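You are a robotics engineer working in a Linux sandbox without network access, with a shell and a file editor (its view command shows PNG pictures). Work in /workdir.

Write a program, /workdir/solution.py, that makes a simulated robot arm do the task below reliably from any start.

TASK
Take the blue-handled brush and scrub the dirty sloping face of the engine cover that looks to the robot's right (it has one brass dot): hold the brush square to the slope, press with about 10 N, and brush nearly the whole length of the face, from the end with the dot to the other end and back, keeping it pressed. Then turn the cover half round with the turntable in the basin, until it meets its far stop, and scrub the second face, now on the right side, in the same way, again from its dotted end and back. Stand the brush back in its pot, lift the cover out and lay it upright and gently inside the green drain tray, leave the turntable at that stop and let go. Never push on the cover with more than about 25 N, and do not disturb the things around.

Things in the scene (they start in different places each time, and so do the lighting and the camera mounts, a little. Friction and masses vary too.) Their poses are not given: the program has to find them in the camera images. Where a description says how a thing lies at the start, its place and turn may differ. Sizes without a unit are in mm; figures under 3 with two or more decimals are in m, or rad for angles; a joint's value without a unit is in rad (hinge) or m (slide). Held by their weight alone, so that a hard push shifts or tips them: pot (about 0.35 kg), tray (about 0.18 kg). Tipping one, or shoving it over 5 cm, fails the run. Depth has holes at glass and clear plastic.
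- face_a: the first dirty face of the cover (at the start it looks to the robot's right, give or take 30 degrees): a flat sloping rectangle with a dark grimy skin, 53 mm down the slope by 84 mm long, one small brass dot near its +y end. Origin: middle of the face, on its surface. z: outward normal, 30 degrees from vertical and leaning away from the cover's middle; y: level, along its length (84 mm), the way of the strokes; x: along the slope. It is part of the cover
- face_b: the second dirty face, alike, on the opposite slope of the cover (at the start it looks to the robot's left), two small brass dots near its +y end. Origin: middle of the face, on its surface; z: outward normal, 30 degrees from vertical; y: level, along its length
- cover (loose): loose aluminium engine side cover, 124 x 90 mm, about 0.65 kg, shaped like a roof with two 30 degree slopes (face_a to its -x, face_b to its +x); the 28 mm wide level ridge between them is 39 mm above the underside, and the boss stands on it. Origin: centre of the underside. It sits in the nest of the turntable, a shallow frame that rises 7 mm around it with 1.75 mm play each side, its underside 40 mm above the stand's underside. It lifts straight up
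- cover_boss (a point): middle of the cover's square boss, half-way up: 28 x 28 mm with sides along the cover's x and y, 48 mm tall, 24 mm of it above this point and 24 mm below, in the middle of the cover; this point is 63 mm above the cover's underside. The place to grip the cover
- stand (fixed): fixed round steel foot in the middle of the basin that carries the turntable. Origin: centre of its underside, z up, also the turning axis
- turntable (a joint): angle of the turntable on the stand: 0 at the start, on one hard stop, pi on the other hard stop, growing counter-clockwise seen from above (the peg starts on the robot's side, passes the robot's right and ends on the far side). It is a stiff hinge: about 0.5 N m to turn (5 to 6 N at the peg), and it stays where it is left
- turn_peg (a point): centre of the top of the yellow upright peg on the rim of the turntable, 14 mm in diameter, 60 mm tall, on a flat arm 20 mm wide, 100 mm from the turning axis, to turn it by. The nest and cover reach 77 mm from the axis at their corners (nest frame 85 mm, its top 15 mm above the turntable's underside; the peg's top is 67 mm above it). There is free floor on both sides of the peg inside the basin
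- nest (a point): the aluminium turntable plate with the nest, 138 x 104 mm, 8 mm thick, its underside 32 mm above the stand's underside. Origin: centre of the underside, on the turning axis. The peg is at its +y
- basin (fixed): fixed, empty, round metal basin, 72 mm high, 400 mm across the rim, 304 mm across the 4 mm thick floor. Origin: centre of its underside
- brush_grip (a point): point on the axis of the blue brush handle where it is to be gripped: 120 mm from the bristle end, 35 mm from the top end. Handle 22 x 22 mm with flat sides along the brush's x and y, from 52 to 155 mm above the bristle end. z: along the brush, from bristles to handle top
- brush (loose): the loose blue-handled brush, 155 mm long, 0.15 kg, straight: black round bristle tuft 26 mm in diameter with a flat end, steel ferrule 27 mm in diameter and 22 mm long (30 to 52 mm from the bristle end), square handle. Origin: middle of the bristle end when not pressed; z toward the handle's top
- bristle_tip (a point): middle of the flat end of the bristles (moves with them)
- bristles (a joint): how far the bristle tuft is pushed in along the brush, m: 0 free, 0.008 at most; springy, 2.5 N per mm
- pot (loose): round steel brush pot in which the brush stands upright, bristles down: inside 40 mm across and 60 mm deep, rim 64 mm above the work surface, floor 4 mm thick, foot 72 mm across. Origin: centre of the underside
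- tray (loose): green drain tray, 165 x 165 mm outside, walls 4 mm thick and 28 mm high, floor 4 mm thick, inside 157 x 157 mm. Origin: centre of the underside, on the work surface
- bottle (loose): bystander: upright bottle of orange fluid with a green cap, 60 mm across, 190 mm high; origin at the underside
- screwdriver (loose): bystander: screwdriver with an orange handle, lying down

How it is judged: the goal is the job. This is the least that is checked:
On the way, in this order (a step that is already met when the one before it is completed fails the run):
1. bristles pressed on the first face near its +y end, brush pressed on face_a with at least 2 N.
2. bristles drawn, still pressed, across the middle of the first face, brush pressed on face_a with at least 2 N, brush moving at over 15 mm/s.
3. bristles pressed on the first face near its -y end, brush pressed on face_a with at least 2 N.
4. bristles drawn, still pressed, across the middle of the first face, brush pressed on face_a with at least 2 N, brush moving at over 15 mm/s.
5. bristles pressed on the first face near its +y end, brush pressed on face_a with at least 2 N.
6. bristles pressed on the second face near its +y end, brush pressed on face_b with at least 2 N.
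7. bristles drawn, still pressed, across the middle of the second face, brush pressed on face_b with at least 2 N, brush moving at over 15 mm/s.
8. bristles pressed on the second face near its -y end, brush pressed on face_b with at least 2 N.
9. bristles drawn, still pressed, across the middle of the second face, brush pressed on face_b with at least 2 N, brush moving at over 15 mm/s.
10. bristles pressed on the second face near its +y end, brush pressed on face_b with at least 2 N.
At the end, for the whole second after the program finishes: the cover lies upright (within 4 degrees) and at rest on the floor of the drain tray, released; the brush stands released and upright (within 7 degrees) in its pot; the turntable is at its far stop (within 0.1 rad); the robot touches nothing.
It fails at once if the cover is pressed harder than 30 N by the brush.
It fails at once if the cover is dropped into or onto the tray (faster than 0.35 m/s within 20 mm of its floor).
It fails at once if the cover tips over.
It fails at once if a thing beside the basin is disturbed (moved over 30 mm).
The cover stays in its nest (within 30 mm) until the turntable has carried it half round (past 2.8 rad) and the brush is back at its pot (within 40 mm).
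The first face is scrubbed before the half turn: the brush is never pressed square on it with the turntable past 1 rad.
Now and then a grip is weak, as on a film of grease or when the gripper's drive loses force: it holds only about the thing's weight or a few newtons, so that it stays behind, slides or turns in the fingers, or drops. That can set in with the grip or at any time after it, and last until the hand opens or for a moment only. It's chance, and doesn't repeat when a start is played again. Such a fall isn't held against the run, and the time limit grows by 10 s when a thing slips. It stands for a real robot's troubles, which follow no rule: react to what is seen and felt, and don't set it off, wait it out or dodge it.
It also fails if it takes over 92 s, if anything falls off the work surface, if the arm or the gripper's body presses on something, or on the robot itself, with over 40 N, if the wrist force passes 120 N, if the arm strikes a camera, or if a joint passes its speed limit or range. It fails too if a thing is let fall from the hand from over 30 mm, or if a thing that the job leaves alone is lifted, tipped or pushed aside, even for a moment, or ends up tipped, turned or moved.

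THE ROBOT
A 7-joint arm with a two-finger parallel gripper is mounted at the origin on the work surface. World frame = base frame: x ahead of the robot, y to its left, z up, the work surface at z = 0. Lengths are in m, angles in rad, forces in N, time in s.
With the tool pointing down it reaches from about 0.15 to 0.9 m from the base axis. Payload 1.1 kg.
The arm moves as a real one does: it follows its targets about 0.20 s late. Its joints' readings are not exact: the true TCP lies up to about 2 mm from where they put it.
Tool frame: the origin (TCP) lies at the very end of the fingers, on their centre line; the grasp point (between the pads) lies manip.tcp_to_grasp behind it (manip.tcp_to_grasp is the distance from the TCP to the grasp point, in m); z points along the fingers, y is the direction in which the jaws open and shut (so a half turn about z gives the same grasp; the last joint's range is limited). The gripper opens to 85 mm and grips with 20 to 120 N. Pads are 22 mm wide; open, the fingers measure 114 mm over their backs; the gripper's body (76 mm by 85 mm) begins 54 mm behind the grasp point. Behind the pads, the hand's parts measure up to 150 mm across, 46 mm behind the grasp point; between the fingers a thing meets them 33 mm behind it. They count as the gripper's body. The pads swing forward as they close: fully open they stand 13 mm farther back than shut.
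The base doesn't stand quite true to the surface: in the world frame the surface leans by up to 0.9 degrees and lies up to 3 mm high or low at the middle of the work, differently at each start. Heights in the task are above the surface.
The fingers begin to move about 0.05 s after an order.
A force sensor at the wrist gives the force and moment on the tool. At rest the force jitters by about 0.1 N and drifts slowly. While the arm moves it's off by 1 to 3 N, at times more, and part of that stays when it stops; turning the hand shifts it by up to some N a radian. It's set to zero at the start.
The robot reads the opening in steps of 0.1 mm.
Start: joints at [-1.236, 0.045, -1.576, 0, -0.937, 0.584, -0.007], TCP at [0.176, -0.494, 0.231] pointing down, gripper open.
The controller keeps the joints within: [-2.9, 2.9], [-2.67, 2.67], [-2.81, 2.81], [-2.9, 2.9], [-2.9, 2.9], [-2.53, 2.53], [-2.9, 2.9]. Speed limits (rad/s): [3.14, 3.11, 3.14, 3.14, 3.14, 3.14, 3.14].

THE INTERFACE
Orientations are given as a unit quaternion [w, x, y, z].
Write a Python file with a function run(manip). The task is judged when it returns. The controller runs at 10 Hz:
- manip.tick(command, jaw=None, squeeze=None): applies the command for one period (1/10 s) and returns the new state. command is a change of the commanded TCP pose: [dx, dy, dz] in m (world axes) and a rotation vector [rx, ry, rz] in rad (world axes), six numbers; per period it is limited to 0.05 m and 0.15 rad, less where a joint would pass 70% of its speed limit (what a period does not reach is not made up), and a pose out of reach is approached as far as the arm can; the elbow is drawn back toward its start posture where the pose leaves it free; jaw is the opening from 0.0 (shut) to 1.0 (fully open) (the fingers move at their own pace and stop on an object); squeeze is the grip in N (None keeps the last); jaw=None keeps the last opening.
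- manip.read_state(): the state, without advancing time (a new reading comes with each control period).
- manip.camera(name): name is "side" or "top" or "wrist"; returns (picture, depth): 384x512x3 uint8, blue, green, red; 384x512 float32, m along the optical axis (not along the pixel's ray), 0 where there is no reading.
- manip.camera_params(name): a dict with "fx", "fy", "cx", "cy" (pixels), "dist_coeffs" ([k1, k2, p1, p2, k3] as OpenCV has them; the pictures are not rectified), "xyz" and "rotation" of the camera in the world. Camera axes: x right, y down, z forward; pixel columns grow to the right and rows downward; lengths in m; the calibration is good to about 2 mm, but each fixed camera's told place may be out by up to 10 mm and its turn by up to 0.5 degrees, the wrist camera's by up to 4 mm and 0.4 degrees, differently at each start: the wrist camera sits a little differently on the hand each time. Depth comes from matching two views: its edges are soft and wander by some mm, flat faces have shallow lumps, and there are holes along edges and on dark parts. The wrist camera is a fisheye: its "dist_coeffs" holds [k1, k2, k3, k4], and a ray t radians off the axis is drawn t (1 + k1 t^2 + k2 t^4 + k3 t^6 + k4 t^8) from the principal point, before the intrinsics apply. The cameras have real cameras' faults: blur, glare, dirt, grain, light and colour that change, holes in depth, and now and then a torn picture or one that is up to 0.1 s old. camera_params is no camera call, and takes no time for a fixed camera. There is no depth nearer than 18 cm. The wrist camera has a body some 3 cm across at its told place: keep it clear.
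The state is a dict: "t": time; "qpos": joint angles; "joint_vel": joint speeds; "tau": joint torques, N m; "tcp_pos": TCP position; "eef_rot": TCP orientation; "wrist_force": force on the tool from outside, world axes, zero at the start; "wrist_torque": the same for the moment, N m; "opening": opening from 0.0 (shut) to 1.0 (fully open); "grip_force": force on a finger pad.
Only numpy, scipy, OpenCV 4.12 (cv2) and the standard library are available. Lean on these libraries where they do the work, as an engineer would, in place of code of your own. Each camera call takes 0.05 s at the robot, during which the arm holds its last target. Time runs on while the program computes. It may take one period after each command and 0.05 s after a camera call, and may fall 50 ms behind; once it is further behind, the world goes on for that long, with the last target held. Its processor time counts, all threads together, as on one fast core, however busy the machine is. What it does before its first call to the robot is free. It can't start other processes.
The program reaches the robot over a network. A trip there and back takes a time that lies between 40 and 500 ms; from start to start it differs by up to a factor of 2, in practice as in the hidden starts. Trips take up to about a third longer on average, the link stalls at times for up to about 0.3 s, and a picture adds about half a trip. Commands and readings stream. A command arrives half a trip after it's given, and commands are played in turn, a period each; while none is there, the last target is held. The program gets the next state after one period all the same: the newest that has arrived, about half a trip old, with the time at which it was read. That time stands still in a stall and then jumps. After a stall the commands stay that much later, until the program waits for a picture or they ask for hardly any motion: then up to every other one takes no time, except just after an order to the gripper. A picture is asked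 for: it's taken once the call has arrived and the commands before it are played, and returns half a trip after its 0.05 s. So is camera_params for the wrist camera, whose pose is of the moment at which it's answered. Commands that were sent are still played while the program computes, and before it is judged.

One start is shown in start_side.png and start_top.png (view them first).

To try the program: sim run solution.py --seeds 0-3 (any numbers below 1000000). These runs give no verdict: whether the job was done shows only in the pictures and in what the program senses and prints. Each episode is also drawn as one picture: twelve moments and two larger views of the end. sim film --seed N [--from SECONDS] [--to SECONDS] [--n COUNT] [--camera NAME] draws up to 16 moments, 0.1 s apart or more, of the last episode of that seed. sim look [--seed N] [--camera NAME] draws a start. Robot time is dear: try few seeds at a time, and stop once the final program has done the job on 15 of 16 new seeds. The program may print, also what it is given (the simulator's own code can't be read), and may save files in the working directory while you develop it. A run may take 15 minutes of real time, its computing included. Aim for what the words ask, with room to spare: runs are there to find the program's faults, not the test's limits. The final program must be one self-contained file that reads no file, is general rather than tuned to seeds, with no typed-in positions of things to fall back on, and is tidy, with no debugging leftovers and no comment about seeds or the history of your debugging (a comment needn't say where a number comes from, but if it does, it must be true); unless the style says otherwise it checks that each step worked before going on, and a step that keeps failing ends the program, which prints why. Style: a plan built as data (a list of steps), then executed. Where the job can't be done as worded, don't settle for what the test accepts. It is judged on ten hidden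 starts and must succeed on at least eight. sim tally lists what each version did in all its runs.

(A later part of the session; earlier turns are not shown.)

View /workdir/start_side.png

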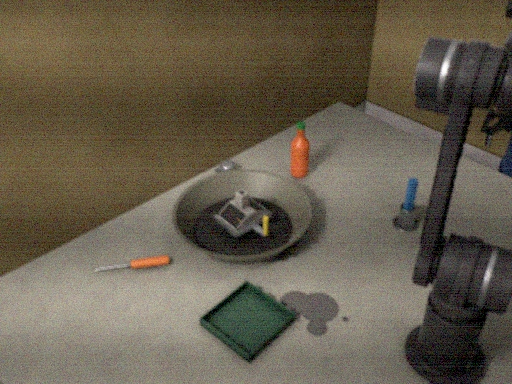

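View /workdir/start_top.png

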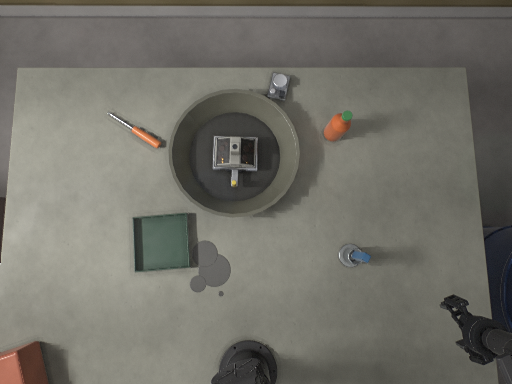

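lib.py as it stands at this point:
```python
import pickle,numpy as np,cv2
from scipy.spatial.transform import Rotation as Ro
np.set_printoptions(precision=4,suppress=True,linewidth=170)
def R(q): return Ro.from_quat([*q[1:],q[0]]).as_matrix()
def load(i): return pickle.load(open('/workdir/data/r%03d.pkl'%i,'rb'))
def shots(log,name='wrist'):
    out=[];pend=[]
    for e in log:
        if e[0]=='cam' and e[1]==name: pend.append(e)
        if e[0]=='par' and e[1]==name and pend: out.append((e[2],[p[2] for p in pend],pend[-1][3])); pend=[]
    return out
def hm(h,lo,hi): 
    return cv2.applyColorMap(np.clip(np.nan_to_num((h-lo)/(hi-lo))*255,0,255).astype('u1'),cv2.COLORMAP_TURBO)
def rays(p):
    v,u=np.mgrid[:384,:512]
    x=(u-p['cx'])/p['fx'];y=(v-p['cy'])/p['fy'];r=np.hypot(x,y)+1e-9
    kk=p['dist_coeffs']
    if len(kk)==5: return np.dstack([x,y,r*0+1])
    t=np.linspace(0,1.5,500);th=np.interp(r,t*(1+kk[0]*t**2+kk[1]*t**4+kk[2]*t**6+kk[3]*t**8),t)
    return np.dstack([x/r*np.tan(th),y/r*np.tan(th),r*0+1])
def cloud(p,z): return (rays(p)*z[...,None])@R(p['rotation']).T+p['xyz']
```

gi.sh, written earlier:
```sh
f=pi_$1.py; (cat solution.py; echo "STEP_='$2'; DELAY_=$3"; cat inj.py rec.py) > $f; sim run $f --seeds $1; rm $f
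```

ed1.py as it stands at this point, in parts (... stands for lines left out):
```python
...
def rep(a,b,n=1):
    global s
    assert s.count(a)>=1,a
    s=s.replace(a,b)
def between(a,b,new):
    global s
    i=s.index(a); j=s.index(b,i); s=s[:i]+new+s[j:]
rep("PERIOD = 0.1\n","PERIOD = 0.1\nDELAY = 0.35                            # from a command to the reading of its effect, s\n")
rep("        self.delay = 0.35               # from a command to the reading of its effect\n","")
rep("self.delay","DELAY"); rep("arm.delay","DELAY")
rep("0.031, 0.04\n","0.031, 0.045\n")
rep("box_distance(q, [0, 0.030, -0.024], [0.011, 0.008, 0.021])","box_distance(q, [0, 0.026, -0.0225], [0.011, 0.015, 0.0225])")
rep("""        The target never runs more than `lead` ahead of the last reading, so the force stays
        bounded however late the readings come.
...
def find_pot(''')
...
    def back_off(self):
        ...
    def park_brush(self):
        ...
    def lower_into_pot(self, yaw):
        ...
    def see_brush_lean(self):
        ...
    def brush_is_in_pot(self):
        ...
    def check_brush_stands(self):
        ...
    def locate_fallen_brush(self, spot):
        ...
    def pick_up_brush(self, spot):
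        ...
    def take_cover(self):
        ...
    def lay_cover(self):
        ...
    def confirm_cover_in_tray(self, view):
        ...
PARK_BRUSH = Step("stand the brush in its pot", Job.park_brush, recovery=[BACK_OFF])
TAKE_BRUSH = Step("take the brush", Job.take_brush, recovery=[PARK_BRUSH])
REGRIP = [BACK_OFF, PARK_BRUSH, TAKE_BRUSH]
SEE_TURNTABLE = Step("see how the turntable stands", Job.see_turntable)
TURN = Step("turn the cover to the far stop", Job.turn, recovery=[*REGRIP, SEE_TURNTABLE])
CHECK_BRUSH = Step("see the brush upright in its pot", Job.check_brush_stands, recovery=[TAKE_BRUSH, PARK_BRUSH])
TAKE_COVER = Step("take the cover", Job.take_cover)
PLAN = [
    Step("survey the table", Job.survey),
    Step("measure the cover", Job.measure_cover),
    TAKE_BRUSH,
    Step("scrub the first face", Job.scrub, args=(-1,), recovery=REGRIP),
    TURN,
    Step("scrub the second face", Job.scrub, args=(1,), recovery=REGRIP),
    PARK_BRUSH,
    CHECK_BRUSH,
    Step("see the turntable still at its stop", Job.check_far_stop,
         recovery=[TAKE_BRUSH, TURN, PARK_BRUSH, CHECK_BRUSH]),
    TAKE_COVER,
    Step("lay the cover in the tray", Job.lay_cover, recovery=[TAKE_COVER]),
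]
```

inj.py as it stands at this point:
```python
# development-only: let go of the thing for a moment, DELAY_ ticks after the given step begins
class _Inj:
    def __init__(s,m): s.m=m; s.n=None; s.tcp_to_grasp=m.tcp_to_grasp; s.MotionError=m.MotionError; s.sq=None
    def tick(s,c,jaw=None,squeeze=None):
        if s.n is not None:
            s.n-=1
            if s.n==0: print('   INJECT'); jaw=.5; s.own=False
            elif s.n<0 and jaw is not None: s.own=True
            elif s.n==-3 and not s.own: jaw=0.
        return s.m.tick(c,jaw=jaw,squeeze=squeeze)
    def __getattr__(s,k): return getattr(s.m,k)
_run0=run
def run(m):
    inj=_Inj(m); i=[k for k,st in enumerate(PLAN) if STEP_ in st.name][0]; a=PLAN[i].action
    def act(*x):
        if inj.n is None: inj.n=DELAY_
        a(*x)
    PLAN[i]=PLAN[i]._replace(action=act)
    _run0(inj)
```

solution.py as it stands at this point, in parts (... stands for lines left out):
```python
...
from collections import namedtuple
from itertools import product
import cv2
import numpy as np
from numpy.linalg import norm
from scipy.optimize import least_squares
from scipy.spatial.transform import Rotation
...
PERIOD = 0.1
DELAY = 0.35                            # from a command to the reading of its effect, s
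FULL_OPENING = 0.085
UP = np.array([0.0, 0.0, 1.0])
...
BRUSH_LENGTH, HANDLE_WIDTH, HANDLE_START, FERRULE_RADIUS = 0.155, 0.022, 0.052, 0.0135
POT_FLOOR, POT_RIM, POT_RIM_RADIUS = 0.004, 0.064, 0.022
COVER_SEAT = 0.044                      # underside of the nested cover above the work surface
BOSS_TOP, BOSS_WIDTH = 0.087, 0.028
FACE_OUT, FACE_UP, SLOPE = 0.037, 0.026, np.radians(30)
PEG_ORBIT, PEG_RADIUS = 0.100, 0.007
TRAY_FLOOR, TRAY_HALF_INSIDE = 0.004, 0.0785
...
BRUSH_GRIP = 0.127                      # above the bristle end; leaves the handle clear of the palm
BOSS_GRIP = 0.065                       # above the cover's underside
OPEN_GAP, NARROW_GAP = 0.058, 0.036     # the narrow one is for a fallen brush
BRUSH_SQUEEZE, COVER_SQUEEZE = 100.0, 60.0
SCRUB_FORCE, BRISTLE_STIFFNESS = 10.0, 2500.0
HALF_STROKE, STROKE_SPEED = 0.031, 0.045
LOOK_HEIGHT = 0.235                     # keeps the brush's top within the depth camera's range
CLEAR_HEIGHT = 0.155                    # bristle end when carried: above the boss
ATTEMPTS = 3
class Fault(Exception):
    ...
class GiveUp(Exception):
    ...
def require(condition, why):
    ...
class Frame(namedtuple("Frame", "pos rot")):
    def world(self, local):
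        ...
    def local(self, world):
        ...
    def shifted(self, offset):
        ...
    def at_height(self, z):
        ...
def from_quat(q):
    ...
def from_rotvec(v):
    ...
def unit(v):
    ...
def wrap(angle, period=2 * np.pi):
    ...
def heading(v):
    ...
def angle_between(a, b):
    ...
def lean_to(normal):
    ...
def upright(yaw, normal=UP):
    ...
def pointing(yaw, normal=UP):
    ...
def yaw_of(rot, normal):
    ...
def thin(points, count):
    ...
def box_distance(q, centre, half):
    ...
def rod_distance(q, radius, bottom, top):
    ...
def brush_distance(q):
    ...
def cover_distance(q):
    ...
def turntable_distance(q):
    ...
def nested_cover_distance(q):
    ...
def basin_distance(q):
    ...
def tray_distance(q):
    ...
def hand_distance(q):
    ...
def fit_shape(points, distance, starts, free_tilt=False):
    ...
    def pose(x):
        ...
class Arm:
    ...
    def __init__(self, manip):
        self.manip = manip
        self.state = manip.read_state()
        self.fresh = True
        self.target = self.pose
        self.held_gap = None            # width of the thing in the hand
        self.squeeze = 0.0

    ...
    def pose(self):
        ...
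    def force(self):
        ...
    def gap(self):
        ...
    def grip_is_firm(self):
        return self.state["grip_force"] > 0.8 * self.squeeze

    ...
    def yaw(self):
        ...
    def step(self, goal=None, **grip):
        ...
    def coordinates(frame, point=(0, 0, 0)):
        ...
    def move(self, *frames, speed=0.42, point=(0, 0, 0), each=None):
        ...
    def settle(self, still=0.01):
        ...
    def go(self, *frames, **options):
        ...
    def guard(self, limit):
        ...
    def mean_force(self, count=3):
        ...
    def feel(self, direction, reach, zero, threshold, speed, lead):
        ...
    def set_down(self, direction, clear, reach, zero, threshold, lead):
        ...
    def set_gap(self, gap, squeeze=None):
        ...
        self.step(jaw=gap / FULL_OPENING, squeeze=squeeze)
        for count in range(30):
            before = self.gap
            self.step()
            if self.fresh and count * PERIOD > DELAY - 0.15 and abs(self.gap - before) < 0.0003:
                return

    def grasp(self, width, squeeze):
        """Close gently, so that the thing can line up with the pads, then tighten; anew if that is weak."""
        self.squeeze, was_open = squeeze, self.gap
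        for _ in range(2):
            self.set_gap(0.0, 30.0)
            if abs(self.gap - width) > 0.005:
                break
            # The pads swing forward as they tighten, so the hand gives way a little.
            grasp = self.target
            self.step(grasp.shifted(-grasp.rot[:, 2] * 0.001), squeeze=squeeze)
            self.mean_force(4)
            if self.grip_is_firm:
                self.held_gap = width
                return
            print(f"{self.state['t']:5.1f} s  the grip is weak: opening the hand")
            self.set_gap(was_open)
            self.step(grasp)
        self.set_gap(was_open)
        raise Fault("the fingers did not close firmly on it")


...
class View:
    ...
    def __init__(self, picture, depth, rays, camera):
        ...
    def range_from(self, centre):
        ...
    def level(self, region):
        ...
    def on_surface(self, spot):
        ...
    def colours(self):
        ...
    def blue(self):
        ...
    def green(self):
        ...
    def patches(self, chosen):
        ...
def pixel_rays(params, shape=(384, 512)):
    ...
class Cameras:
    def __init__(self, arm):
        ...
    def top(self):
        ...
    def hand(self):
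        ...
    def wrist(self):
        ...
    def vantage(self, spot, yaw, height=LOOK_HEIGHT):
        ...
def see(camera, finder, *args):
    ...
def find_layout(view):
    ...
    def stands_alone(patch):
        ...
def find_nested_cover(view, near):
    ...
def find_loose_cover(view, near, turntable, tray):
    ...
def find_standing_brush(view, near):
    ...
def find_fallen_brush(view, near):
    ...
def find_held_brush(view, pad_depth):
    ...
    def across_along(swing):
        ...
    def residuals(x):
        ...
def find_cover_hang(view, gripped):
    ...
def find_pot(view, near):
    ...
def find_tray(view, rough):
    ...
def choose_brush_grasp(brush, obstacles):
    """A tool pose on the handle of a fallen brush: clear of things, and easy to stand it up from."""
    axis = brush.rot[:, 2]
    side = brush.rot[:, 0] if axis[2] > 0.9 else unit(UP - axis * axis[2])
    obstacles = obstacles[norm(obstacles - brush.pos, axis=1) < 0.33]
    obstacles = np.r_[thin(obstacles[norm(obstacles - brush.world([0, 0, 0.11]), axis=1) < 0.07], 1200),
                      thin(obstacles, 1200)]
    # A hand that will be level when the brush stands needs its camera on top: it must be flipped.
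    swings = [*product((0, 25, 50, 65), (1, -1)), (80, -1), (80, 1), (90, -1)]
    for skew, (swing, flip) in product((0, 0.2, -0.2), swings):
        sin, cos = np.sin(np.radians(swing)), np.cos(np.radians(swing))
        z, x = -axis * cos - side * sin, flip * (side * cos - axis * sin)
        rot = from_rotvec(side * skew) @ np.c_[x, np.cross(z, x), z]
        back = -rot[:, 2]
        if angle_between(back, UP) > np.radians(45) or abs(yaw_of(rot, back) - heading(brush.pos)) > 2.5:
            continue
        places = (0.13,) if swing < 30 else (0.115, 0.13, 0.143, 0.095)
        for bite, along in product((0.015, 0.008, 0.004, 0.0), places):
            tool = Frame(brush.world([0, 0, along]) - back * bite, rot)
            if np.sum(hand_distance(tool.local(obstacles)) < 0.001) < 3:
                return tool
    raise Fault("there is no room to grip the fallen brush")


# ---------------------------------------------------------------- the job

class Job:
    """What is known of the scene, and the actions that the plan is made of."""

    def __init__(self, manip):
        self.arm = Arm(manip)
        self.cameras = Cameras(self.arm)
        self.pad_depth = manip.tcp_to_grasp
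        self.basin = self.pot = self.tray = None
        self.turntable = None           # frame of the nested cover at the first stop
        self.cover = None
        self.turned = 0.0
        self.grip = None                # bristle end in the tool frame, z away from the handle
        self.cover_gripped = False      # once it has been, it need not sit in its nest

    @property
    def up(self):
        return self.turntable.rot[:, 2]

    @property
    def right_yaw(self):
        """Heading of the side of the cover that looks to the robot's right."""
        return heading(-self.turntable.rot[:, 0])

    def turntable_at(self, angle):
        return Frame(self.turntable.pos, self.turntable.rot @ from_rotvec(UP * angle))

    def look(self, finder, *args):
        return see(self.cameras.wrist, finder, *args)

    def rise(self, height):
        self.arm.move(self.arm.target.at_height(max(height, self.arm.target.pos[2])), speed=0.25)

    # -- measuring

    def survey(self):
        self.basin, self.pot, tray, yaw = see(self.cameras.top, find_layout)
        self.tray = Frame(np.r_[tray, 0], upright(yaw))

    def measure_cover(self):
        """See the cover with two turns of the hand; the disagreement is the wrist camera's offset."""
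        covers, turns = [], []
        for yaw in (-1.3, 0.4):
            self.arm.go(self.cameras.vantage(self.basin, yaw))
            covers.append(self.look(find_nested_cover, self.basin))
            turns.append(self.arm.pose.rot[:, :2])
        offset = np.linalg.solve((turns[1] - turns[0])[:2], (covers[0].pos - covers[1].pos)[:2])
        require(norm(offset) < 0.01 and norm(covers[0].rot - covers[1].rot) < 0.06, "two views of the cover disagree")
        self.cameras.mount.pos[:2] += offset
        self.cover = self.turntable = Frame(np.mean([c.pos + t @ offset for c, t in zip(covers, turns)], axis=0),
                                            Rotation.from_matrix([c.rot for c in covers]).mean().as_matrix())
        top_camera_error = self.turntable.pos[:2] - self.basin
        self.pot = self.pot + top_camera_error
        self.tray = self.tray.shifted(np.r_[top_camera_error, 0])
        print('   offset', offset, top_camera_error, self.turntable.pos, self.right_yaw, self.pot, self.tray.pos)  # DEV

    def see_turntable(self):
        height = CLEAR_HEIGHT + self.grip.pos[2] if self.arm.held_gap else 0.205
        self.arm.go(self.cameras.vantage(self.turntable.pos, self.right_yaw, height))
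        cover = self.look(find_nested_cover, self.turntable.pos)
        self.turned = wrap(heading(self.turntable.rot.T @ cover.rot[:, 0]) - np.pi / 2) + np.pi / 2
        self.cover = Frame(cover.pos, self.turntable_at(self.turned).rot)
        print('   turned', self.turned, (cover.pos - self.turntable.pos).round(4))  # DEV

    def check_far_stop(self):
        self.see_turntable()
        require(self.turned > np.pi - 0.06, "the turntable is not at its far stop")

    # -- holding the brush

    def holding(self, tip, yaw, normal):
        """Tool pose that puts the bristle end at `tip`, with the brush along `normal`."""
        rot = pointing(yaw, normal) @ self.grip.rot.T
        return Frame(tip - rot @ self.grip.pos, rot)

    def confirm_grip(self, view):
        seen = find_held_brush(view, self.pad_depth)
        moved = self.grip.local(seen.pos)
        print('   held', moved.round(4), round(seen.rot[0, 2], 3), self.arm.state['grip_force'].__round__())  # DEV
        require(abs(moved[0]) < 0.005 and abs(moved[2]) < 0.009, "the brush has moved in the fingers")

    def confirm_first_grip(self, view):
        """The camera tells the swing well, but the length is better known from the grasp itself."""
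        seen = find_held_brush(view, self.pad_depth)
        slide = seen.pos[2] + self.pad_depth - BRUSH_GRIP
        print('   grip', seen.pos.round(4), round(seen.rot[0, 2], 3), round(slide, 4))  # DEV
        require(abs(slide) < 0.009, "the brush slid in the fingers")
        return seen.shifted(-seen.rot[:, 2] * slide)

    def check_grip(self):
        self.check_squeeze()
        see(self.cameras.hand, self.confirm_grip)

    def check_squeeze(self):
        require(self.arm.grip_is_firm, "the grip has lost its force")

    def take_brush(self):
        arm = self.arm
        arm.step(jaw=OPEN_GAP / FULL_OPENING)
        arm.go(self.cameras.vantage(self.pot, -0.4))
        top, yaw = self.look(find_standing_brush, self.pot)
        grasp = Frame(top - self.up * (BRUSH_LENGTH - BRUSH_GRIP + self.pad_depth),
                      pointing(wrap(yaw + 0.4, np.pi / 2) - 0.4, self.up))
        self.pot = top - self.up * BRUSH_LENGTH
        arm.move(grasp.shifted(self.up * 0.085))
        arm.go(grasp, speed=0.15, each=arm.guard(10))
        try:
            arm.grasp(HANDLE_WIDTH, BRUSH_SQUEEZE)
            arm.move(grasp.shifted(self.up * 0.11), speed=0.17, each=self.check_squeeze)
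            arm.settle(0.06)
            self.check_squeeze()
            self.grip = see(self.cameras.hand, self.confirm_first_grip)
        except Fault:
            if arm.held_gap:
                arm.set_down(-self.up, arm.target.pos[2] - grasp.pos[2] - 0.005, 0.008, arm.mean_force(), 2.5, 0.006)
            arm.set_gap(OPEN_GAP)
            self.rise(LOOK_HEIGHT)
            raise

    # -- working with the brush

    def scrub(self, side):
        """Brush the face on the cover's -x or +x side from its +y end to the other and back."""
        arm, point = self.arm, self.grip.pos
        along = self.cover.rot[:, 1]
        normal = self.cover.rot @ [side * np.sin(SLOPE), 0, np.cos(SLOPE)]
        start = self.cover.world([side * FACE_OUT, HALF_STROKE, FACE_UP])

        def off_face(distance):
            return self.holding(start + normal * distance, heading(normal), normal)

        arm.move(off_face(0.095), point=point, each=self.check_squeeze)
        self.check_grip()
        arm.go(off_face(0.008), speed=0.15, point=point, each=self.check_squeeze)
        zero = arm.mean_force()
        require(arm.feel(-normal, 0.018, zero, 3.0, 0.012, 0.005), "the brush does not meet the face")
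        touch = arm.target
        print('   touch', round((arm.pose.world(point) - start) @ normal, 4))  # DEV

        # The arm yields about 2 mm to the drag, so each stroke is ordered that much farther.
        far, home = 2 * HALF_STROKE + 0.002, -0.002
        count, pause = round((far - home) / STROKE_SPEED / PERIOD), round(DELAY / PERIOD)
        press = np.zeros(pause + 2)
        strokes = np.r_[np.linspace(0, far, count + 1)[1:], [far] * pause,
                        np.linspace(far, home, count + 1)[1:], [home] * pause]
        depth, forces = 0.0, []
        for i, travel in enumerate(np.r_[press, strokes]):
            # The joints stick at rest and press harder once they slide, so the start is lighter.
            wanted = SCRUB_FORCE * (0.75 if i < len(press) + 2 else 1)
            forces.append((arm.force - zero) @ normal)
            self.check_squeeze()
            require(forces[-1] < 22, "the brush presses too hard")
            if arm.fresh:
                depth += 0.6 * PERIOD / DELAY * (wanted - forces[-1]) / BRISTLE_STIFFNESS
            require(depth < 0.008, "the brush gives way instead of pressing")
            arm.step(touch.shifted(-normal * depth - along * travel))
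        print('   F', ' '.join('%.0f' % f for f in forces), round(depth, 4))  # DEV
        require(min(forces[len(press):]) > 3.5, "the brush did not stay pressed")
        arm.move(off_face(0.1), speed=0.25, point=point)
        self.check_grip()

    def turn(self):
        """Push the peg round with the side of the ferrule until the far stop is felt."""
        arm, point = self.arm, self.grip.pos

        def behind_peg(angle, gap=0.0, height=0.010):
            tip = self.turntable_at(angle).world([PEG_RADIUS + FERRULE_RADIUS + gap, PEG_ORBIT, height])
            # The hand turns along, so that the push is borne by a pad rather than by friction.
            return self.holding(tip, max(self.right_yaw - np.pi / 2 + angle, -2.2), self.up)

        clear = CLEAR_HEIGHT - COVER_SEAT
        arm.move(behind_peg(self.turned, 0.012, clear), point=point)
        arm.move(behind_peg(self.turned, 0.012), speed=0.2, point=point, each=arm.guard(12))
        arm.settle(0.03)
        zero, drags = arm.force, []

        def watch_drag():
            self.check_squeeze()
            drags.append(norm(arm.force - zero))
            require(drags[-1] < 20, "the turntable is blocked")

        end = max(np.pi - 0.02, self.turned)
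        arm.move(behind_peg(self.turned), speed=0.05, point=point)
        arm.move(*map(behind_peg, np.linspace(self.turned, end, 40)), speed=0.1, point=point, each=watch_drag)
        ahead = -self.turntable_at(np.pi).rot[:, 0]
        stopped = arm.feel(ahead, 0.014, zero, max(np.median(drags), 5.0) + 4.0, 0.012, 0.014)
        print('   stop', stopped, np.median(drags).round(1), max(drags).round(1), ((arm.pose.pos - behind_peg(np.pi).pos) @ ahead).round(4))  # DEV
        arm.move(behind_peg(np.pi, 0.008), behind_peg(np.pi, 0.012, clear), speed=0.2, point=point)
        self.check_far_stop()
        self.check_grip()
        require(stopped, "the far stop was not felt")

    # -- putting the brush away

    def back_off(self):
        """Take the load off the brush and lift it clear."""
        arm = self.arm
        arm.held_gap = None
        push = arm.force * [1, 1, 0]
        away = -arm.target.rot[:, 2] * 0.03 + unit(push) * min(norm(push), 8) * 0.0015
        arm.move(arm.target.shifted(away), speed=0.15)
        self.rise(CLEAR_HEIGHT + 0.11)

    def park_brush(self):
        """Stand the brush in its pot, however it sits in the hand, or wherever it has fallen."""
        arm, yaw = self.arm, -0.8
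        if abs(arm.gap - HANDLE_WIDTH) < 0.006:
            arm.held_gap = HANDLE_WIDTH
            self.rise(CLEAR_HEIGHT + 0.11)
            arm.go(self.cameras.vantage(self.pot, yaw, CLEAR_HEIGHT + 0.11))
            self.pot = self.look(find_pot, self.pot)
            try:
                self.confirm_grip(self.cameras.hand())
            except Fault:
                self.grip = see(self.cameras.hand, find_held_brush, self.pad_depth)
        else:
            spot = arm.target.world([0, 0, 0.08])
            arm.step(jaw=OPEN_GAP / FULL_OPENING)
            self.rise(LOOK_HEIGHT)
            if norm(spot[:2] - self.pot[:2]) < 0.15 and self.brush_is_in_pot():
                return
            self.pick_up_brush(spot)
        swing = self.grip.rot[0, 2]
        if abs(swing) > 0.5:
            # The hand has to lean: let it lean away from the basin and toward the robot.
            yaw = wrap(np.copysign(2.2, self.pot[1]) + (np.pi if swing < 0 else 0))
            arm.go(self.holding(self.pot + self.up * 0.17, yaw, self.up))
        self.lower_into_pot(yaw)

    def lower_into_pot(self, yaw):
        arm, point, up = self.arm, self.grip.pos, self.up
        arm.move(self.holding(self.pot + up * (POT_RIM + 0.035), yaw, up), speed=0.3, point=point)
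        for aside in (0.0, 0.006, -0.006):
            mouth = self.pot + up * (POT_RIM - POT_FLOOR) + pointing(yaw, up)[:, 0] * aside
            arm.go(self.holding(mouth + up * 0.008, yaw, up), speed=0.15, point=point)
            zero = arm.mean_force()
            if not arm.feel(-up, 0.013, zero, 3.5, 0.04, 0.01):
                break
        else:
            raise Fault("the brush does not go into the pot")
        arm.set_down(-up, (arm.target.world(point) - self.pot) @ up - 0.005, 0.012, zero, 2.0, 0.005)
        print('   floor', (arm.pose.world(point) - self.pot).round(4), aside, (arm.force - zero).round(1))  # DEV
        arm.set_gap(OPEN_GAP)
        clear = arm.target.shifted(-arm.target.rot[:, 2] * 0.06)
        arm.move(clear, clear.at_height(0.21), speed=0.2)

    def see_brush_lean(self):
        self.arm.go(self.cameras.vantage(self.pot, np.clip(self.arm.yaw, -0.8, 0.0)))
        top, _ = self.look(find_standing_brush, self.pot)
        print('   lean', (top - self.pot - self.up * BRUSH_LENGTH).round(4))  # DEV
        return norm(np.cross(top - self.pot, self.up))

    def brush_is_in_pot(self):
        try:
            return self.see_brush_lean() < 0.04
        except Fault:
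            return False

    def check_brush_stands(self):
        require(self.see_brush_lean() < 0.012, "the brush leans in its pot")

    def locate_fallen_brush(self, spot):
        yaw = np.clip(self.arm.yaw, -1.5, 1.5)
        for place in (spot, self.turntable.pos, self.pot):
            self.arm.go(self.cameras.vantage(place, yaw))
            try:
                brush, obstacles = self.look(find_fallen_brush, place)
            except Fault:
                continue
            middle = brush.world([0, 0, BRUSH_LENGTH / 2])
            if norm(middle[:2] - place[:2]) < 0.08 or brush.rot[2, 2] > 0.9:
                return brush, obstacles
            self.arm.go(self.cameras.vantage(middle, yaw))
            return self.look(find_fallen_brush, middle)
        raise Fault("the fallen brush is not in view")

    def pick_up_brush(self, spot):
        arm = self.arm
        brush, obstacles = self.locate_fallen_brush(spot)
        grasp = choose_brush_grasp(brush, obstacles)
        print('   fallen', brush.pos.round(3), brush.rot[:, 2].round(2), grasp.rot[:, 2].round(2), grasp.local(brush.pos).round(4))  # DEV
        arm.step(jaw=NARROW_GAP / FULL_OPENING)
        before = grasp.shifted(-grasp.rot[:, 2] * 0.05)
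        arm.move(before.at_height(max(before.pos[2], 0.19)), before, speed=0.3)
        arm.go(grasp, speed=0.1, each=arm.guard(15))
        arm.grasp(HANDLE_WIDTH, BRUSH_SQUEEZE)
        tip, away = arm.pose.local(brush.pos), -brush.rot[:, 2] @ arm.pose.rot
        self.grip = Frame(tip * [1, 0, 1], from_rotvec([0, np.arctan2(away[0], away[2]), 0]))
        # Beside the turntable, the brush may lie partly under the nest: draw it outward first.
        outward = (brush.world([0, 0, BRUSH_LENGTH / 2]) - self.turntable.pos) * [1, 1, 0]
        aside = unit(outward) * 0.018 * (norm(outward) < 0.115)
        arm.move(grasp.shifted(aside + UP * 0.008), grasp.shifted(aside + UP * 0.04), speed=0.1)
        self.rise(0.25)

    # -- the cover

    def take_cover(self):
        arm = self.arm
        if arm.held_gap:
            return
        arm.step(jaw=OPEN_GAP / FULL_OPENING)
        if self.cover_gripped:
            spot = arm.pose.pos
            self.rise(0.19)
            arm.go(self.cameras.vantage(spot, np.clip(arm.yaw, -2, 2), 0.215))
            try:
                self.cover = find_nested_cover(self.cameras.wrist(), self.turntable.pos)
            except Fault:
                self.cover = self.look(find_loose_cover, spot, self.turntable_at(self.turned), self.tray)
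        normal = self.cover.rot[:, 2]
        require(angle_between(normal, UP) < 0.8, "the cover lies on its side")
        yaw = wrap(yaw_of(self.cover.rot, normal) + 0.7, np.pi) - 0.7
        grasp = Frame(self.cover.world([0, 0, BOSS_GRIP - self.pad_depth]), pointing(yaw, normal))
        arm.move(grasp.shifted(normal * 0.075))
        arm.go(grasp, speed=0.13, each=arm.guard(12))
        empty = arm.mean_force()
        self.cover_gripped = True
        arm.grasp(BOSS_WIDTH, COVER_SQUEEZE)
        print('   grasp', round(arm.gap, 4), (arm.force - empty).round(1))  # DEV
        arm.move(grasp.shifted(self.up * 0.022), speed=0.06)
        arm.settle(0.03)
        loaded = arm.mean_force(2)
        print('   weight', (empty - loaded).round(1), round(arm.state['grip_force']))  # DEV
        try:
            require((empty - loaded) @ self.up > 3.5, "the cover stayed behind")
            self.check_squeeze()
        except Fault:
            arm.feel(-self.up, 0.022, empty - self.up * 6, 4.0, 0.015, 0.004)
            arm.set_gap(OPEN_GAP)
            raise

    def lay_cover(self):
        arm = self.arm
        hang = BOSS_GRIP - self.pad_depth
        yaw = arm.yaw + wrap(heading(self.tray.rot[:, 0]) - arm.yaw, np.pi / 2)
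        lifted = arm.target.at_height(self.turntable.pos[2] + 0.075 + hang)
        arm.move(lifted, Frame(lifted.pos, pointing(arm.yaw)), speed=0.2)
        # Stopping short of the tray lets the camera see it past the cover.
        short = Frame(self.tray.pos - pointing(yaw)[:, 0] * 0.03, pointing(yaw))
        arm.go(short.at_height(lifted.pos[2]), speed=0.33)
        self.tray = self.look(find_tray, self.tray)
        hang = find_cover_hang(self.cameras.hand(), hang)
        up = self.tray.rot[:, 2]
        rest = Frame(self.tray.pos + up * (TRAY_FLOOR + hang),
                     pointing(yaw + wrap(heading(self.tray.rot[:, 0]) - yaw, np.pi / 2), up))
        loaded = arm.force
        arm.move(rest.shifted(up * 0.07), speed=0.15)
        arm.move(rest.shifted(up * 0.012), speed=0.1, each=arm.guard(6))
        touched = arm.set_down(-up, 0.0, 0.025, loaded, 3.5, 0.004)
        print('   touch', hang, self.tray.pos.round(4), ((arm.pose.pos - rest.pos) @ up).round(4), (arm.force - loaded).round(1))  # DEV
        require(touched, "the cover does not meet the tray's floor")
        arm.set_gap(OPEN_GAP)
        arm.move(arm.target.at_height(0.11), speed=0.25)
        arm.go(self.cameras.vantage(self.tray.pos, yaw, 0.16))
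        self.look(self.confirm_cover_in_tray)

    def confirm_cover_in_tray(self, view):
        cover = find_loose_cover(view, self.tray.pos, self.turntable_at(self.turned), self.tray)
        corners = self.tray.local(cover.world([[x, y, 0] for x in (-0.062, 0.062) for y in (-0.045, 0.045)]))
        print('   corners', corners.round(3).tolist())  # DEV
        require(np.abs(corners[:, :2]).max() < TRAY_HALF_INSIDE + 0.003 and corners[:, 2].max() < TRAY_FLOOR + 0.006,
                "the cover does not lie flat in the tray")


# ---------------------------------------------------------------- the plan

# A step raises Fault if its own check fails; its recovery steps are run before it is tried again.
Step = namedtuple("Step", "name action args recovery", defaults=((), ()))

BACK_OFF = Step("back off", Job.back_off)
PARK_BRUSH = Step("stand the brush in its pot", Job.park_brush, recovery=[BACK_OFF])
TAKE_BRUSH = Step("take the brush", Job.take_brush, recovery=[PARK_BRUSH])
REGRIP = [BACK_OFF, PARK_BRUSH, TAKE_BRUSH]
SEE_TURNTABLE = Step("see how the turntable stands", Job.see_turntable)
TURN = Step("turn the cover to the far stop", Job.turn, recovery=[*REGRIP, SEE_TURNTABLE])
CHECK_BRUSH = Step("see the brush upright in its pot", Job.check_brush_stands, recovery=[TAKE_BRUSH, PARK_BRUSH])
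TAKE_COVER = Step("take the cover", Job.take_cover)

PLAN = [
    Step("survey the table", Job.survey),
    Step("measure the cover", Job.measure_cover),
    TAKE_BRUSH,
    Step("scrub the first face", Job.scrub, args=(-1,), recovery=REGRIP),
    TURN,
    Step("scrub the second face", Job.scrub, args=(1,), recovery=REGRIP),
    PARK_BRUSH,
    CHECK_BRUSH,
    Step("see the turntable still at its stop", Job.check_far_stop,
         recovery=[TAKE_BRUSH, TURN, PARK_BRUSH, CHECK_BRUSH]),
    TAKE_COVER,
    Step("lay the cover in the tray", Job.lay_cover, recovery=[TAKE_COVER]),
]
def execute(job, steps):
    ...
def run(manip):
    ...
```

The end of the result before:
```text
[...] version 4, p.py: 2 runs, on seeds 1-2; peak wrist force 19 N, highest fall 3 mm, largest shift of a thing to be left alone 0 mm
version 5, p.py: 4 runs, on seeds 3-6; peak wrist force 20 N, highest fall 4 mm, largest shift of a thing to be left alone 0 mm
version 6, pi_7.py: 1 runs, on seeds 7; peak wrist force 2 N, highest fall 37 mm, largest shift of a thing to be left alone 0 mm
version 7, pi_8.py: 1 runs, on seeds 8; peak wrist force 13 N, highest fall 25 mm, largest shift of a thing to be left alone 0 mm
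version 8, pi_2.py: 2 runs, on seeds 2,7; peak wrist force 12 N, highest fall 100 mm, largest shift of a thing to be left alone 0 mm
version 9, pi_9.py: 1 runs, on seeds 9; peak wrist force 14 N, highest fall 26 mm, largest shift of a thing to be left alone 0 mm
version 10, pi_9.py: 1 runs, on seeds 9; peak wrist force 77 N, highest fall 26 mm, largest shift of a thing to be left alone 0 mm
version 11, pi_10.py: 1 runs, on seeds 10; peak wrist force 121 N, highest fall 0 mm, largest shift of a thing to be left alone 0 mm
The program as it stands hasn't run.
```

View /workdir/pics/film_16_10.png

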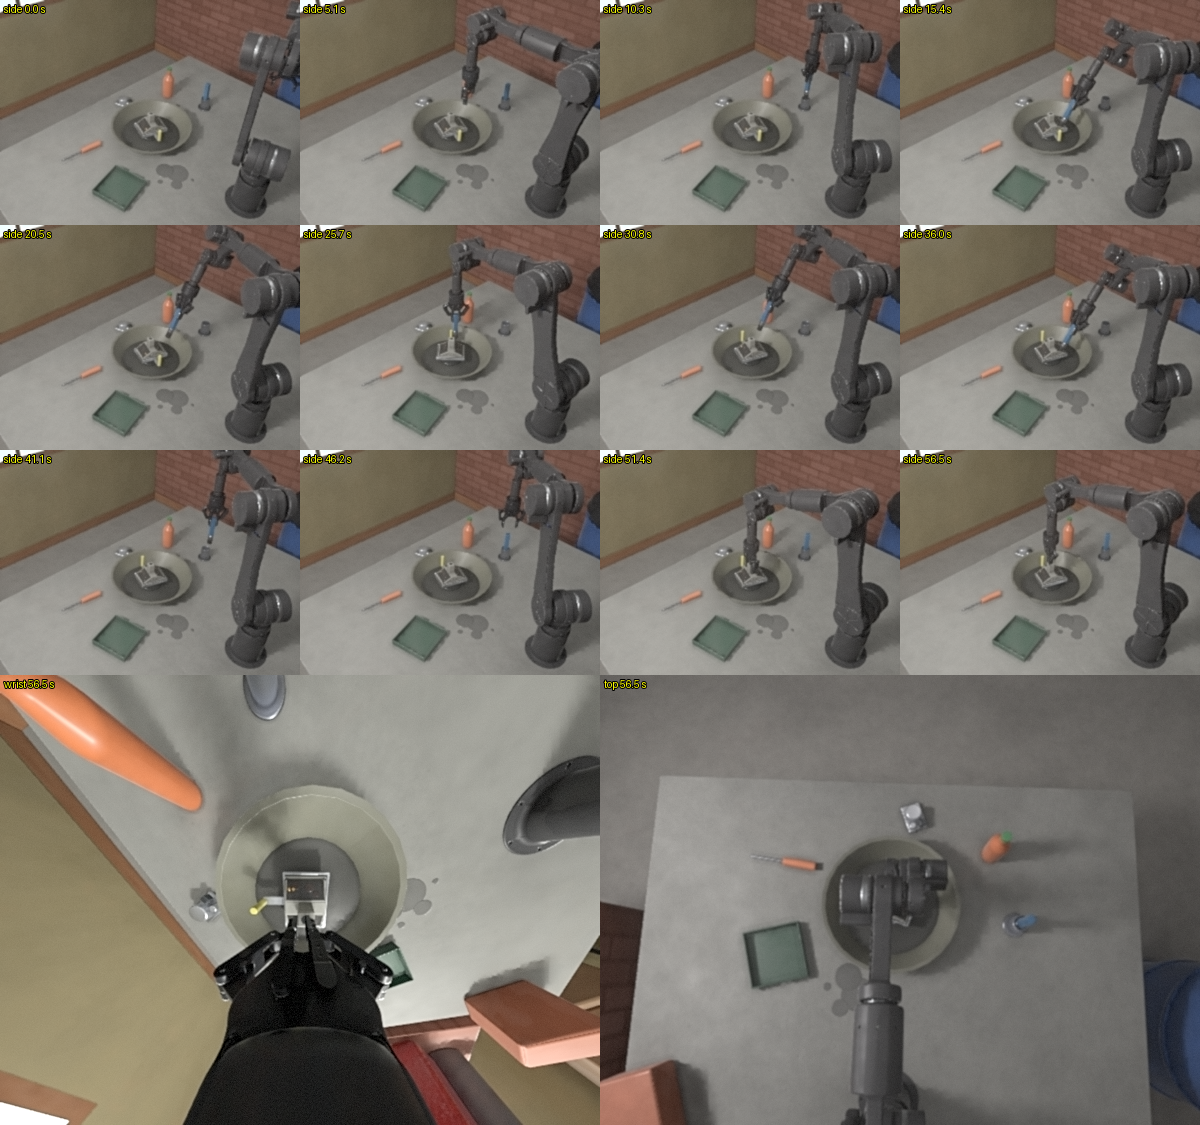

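```bash
cd /workdir; cat > t4.py <<'E'
from lib import *
for i in (2,3,4,5,6,7,9,11,12,14):
    L=load(i); sq=None; cur=[]; out=[]
    for e in L:
        if e[0]!='tick': continue
        if e[2] is not None and cur: out.append((sq,len(cur),round(min(cur[2:] or [0])),round(max(cur)))); cur=[]; sq=None
        if e[3] is not None and e[3]>40: sq=e[3]
        if sq: cur.append(e[4]['grip_force'])
    print(i,out)
E
python3 t4.py
cat > ed6.py <<'E'
exec(open('ed1.py').read().split('rep("PERIOD')[0])
rep("        self.squeeze = 0.0\n","        self.firm_force = 0.0           # the least pad force of a sound grip\n")
rep('self.state["grip_force"] > 0.8 * self.squeeze','self.state["grip_force"] > self.firm_force')
rep("def grasp(self, width, squeeze):","def grasp(self, width, squeeze, firm=0.93):")
rep("self.squeeze, was_open = squeeze, self.gap","self.firm_force, was_open = firm * squeeze, self.gap")
rep("""    def grasp(self,""","""    def reach(self, grasp, width, speed):
        \"\"\"Bring the open fingers around a thing of the given width.\"\"\"
        require(self.gap > width + 0.012, "the hand has not opened")
        self.go(grasp, speed=speed, each=self.guard(12))

    def grasp(self,""")
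rep("arm.go(grasp, speed=0.15, each=arm.guard(10))","arm.reach(grasp, HANDLE_WIDTH, 0.15)")
rep("arm.go(grasp, speed=0.13, each=arm.guard(12))","arm.reach(grasp, BOSS_WIDTH, 0.13)")
rep("""arm.go(grasp, speed=0.1, each=arm.guard(15))
        arm.grasp(HANDLE_WIDTH, BRUSH_SQUEEZE)""","""arm.reach(grasp, HANDLE_WIDTH, 0.08)
        arm.grasp(HANDLE_WIDTH, BRUSH_SQUEEZE, firm=0.75)""")
between("        aside = unit(outward)","        self.rise(0.25)","""        if norm(outward) < 0.115:
            arm.go(grasp.shifted(unit(outward) * 0.028 + UP * 0.004), speed=0.06, each=arm.guard(15))
        arm.move(arm.target.shifted(UP * 0.035), speed=0.06, each=arm.guard(15))
""")
between("        arm.settle(0.03)\n        loaded = arm.mean_force(2)","    def lay_cover",'''        arm.settle(0.03)
        weight = (empty - arm.mean_force(2)) @ self.up
        slide = find_cover_hang(self.cameras.hand(), hang) - hang
        print('   weight', weight.round(1), round(slide, 4), round(arm.state['grip_force']))  # DEV
        if weight > 4.5 and slide < 0.01 and arm.grip_is_firm:
            return
        if weight > 4.5:
            arm.set_down(-self.up, 0.0, 0.022 - slide, arm.force, 3.5, 0.004)
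        arm.set_gap(OPEN_GAP)
        raise Fault("the cover does not come up with the hand")

''')
rep("        grasp = Frame(self.cover.world([0, 0, BOSS_GRIP - self.pad_depth]), pointing(yaw, normal))","        hang = BOSS_GRIP - self.pad_depth\n        grasp = Frame(self.cover.world([0, 0, hang]), pointing(yaw, normal))")
open('solution.py','w').write(s)
s=open('inj.py').read()
rep("elif s.n==-3 and not s.own","elif s.n==-3 and not s.own and s.m.read_state()['opening']<.52 and s.held")
rep("print('   INJECT'); jaw=.5; s.own=False","s.held=s.m.read_state()['grip_force']>10; s.own=False; jaw=.5 if s.held else jaw; print('   INJECT',s.held)")
open('inj.py','w').write(s)
E
python3 ed6.py
```

```text
2 [(100.0, 363, 101, 103), (60.0, 67, 59, 63)]
3 [(100.0, 39, 23, 102), (100.0, 351, 101, 102), (60.0, 71, 59, 62)]
4 [(100.0, 336, 101, 103), (60.0, 72, 60, 61)]
5 [(100.0, 40, 26, 33), (100.0, 350, 101, 104), (60.0, 72, 57, 65)]
6 [(100.0, 337, 101, 103), (60.0, 12, 13, 30), (60.0, 76, 58, 60)]
7 [(100.0, 146, 57, 63), (100.0, 330, 101, 103), (60.0, 75, 59, 61)]
9 [(100.0, 134, 101, 103), (100.0, 4, 18, 36), (100.0, 68, 101, 102), (100.0, 257, 100, 102), (60.0, 70, 59, 62)]
11 [(100.0, 19, 101, 101), (100.0, 86, 101, 102), (100.0, 4, 25, 37), (100.0, 353, 100, 102), (60.0, 70, 59, 61)]
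12 [(100.0, 246, 101, 102)]
14 [(100.0, 345, 100, 103), (60.0, 18, 0, 55)]
```

```bash
cd /workdir; sed -i 's/, firm=0.93):/):/; s/= firm \* squeeze,/= 0.93 * squeeze,/; s/, firm=0.75)/)/' solution.py; sh gi.sh 9 "second face" 45 | grep -v "held\|offset\| F "| sed -n '1,2p;14,60p'; sh gi.sh 10 "lay the cover" 15 | grep -v "held\|offset" | sed -n '1,2p;19,60p'
```

```text
seed 9: stopped at 102.01 s: out of time (102.01 s, 0.05 s of it while the program computed)
  peaks (forces smoothed over 0.04 s; joint_speed as a share of its limit): {'wrist_N': 14.44, 'joint_speed': 0.5}
       touch 0.0002
     34.5 s  done: scrub the first face
       stop True 5.5 7.2 0.0004
       turned 3.1509313314205283 [-0.0009 -0.0022 -0.0001]
     45.2 s  done: turn the cover to the far stop
       touch 0.0004
       INJECT True
     50.1 s  failed to scrub the second face: the grip has lost its force
     51.1 s  done: back off
       fallen [ 0.732 -0.105  0.018] [-0.97 -0.24 -0.01] [ 0.42  0.1  -0.9 ] [0.1296 0.     0.0564]
       floor [ 0.0002 -0.0006  0.0021] 0.0 [0.2 0.8 5.6]
     68.5 s  done: stand the brush in its pot
       grip [0.0005 0.     0.107 ] 0.002 -0.0013
     75.8 s  done: take the brush
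       touch -0.0011
     84.7 s  done: scrub the second face
       floor [ 0.0006 -0.0004 -0.0023] 0.0 [-0.7 -0.   5.7]
     93.0 s  done: stand the brush in its pot
       lean [-0.0004  0.0001 -0.0016]
     94.0 s  done: see the brush upright in its pot
       turned 3.1376858298066956 [-0.001   0.001  -0.0005]
     95.9 s  done: see the turntable still at its stop
       grasp 0.0273 [-0.3  0.4  8. ]
       weight 8.6 0.0 60
     99.8 s  done: take the cover
    log 15
seed 9 drawn, picture: /workdir/pics/film_17_9.png
1 run
seed 10: ran (69.16 s, 0.1 s of it while the program computed)
  peaks (forces smoothed over 0.04 s; joint_speed as a share of its limit): {'wrist_N': 14.14, 'joint_speed': 0.57}
       lean [ 0.0007 -0.0001 -0.0003]
     47.4 s  done: see the brush upright in its pot
       turned 3.141072136942066 [ 0.0006  0.0008 -0.0004]
     49.3 s  done: see the turntable still at its stop
       grasp 0.0273 [-0.1 -0.4  8. ]
       weight 5.7 0.0 60
     53.2 s  done: take the cover
       INJECT True
     55.3 s  failed to lay the cover in the tray: it slipped out of the fingers
       grasp 0.0273 [ 1.4 -0.8 12.6]
       weight 5.6 0.0 59
     60.7 s  done: take the cover
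       touch 0.0463 [0.3955 0.3476 0.0023] 0.0007 [-2.3 -2.1 19. ]
       corners [[0.043, -0.062, 0.004], [-0.047, -0.062, 0.004], [0.043, 0.062, 0.004], [-0.047, 0.062, 0.004]]
     67.8 s  done: lay the cover in the tray
    log 16
seed 10 drawn, picture: /workdir/pics/film_18_10.png
1 run
```

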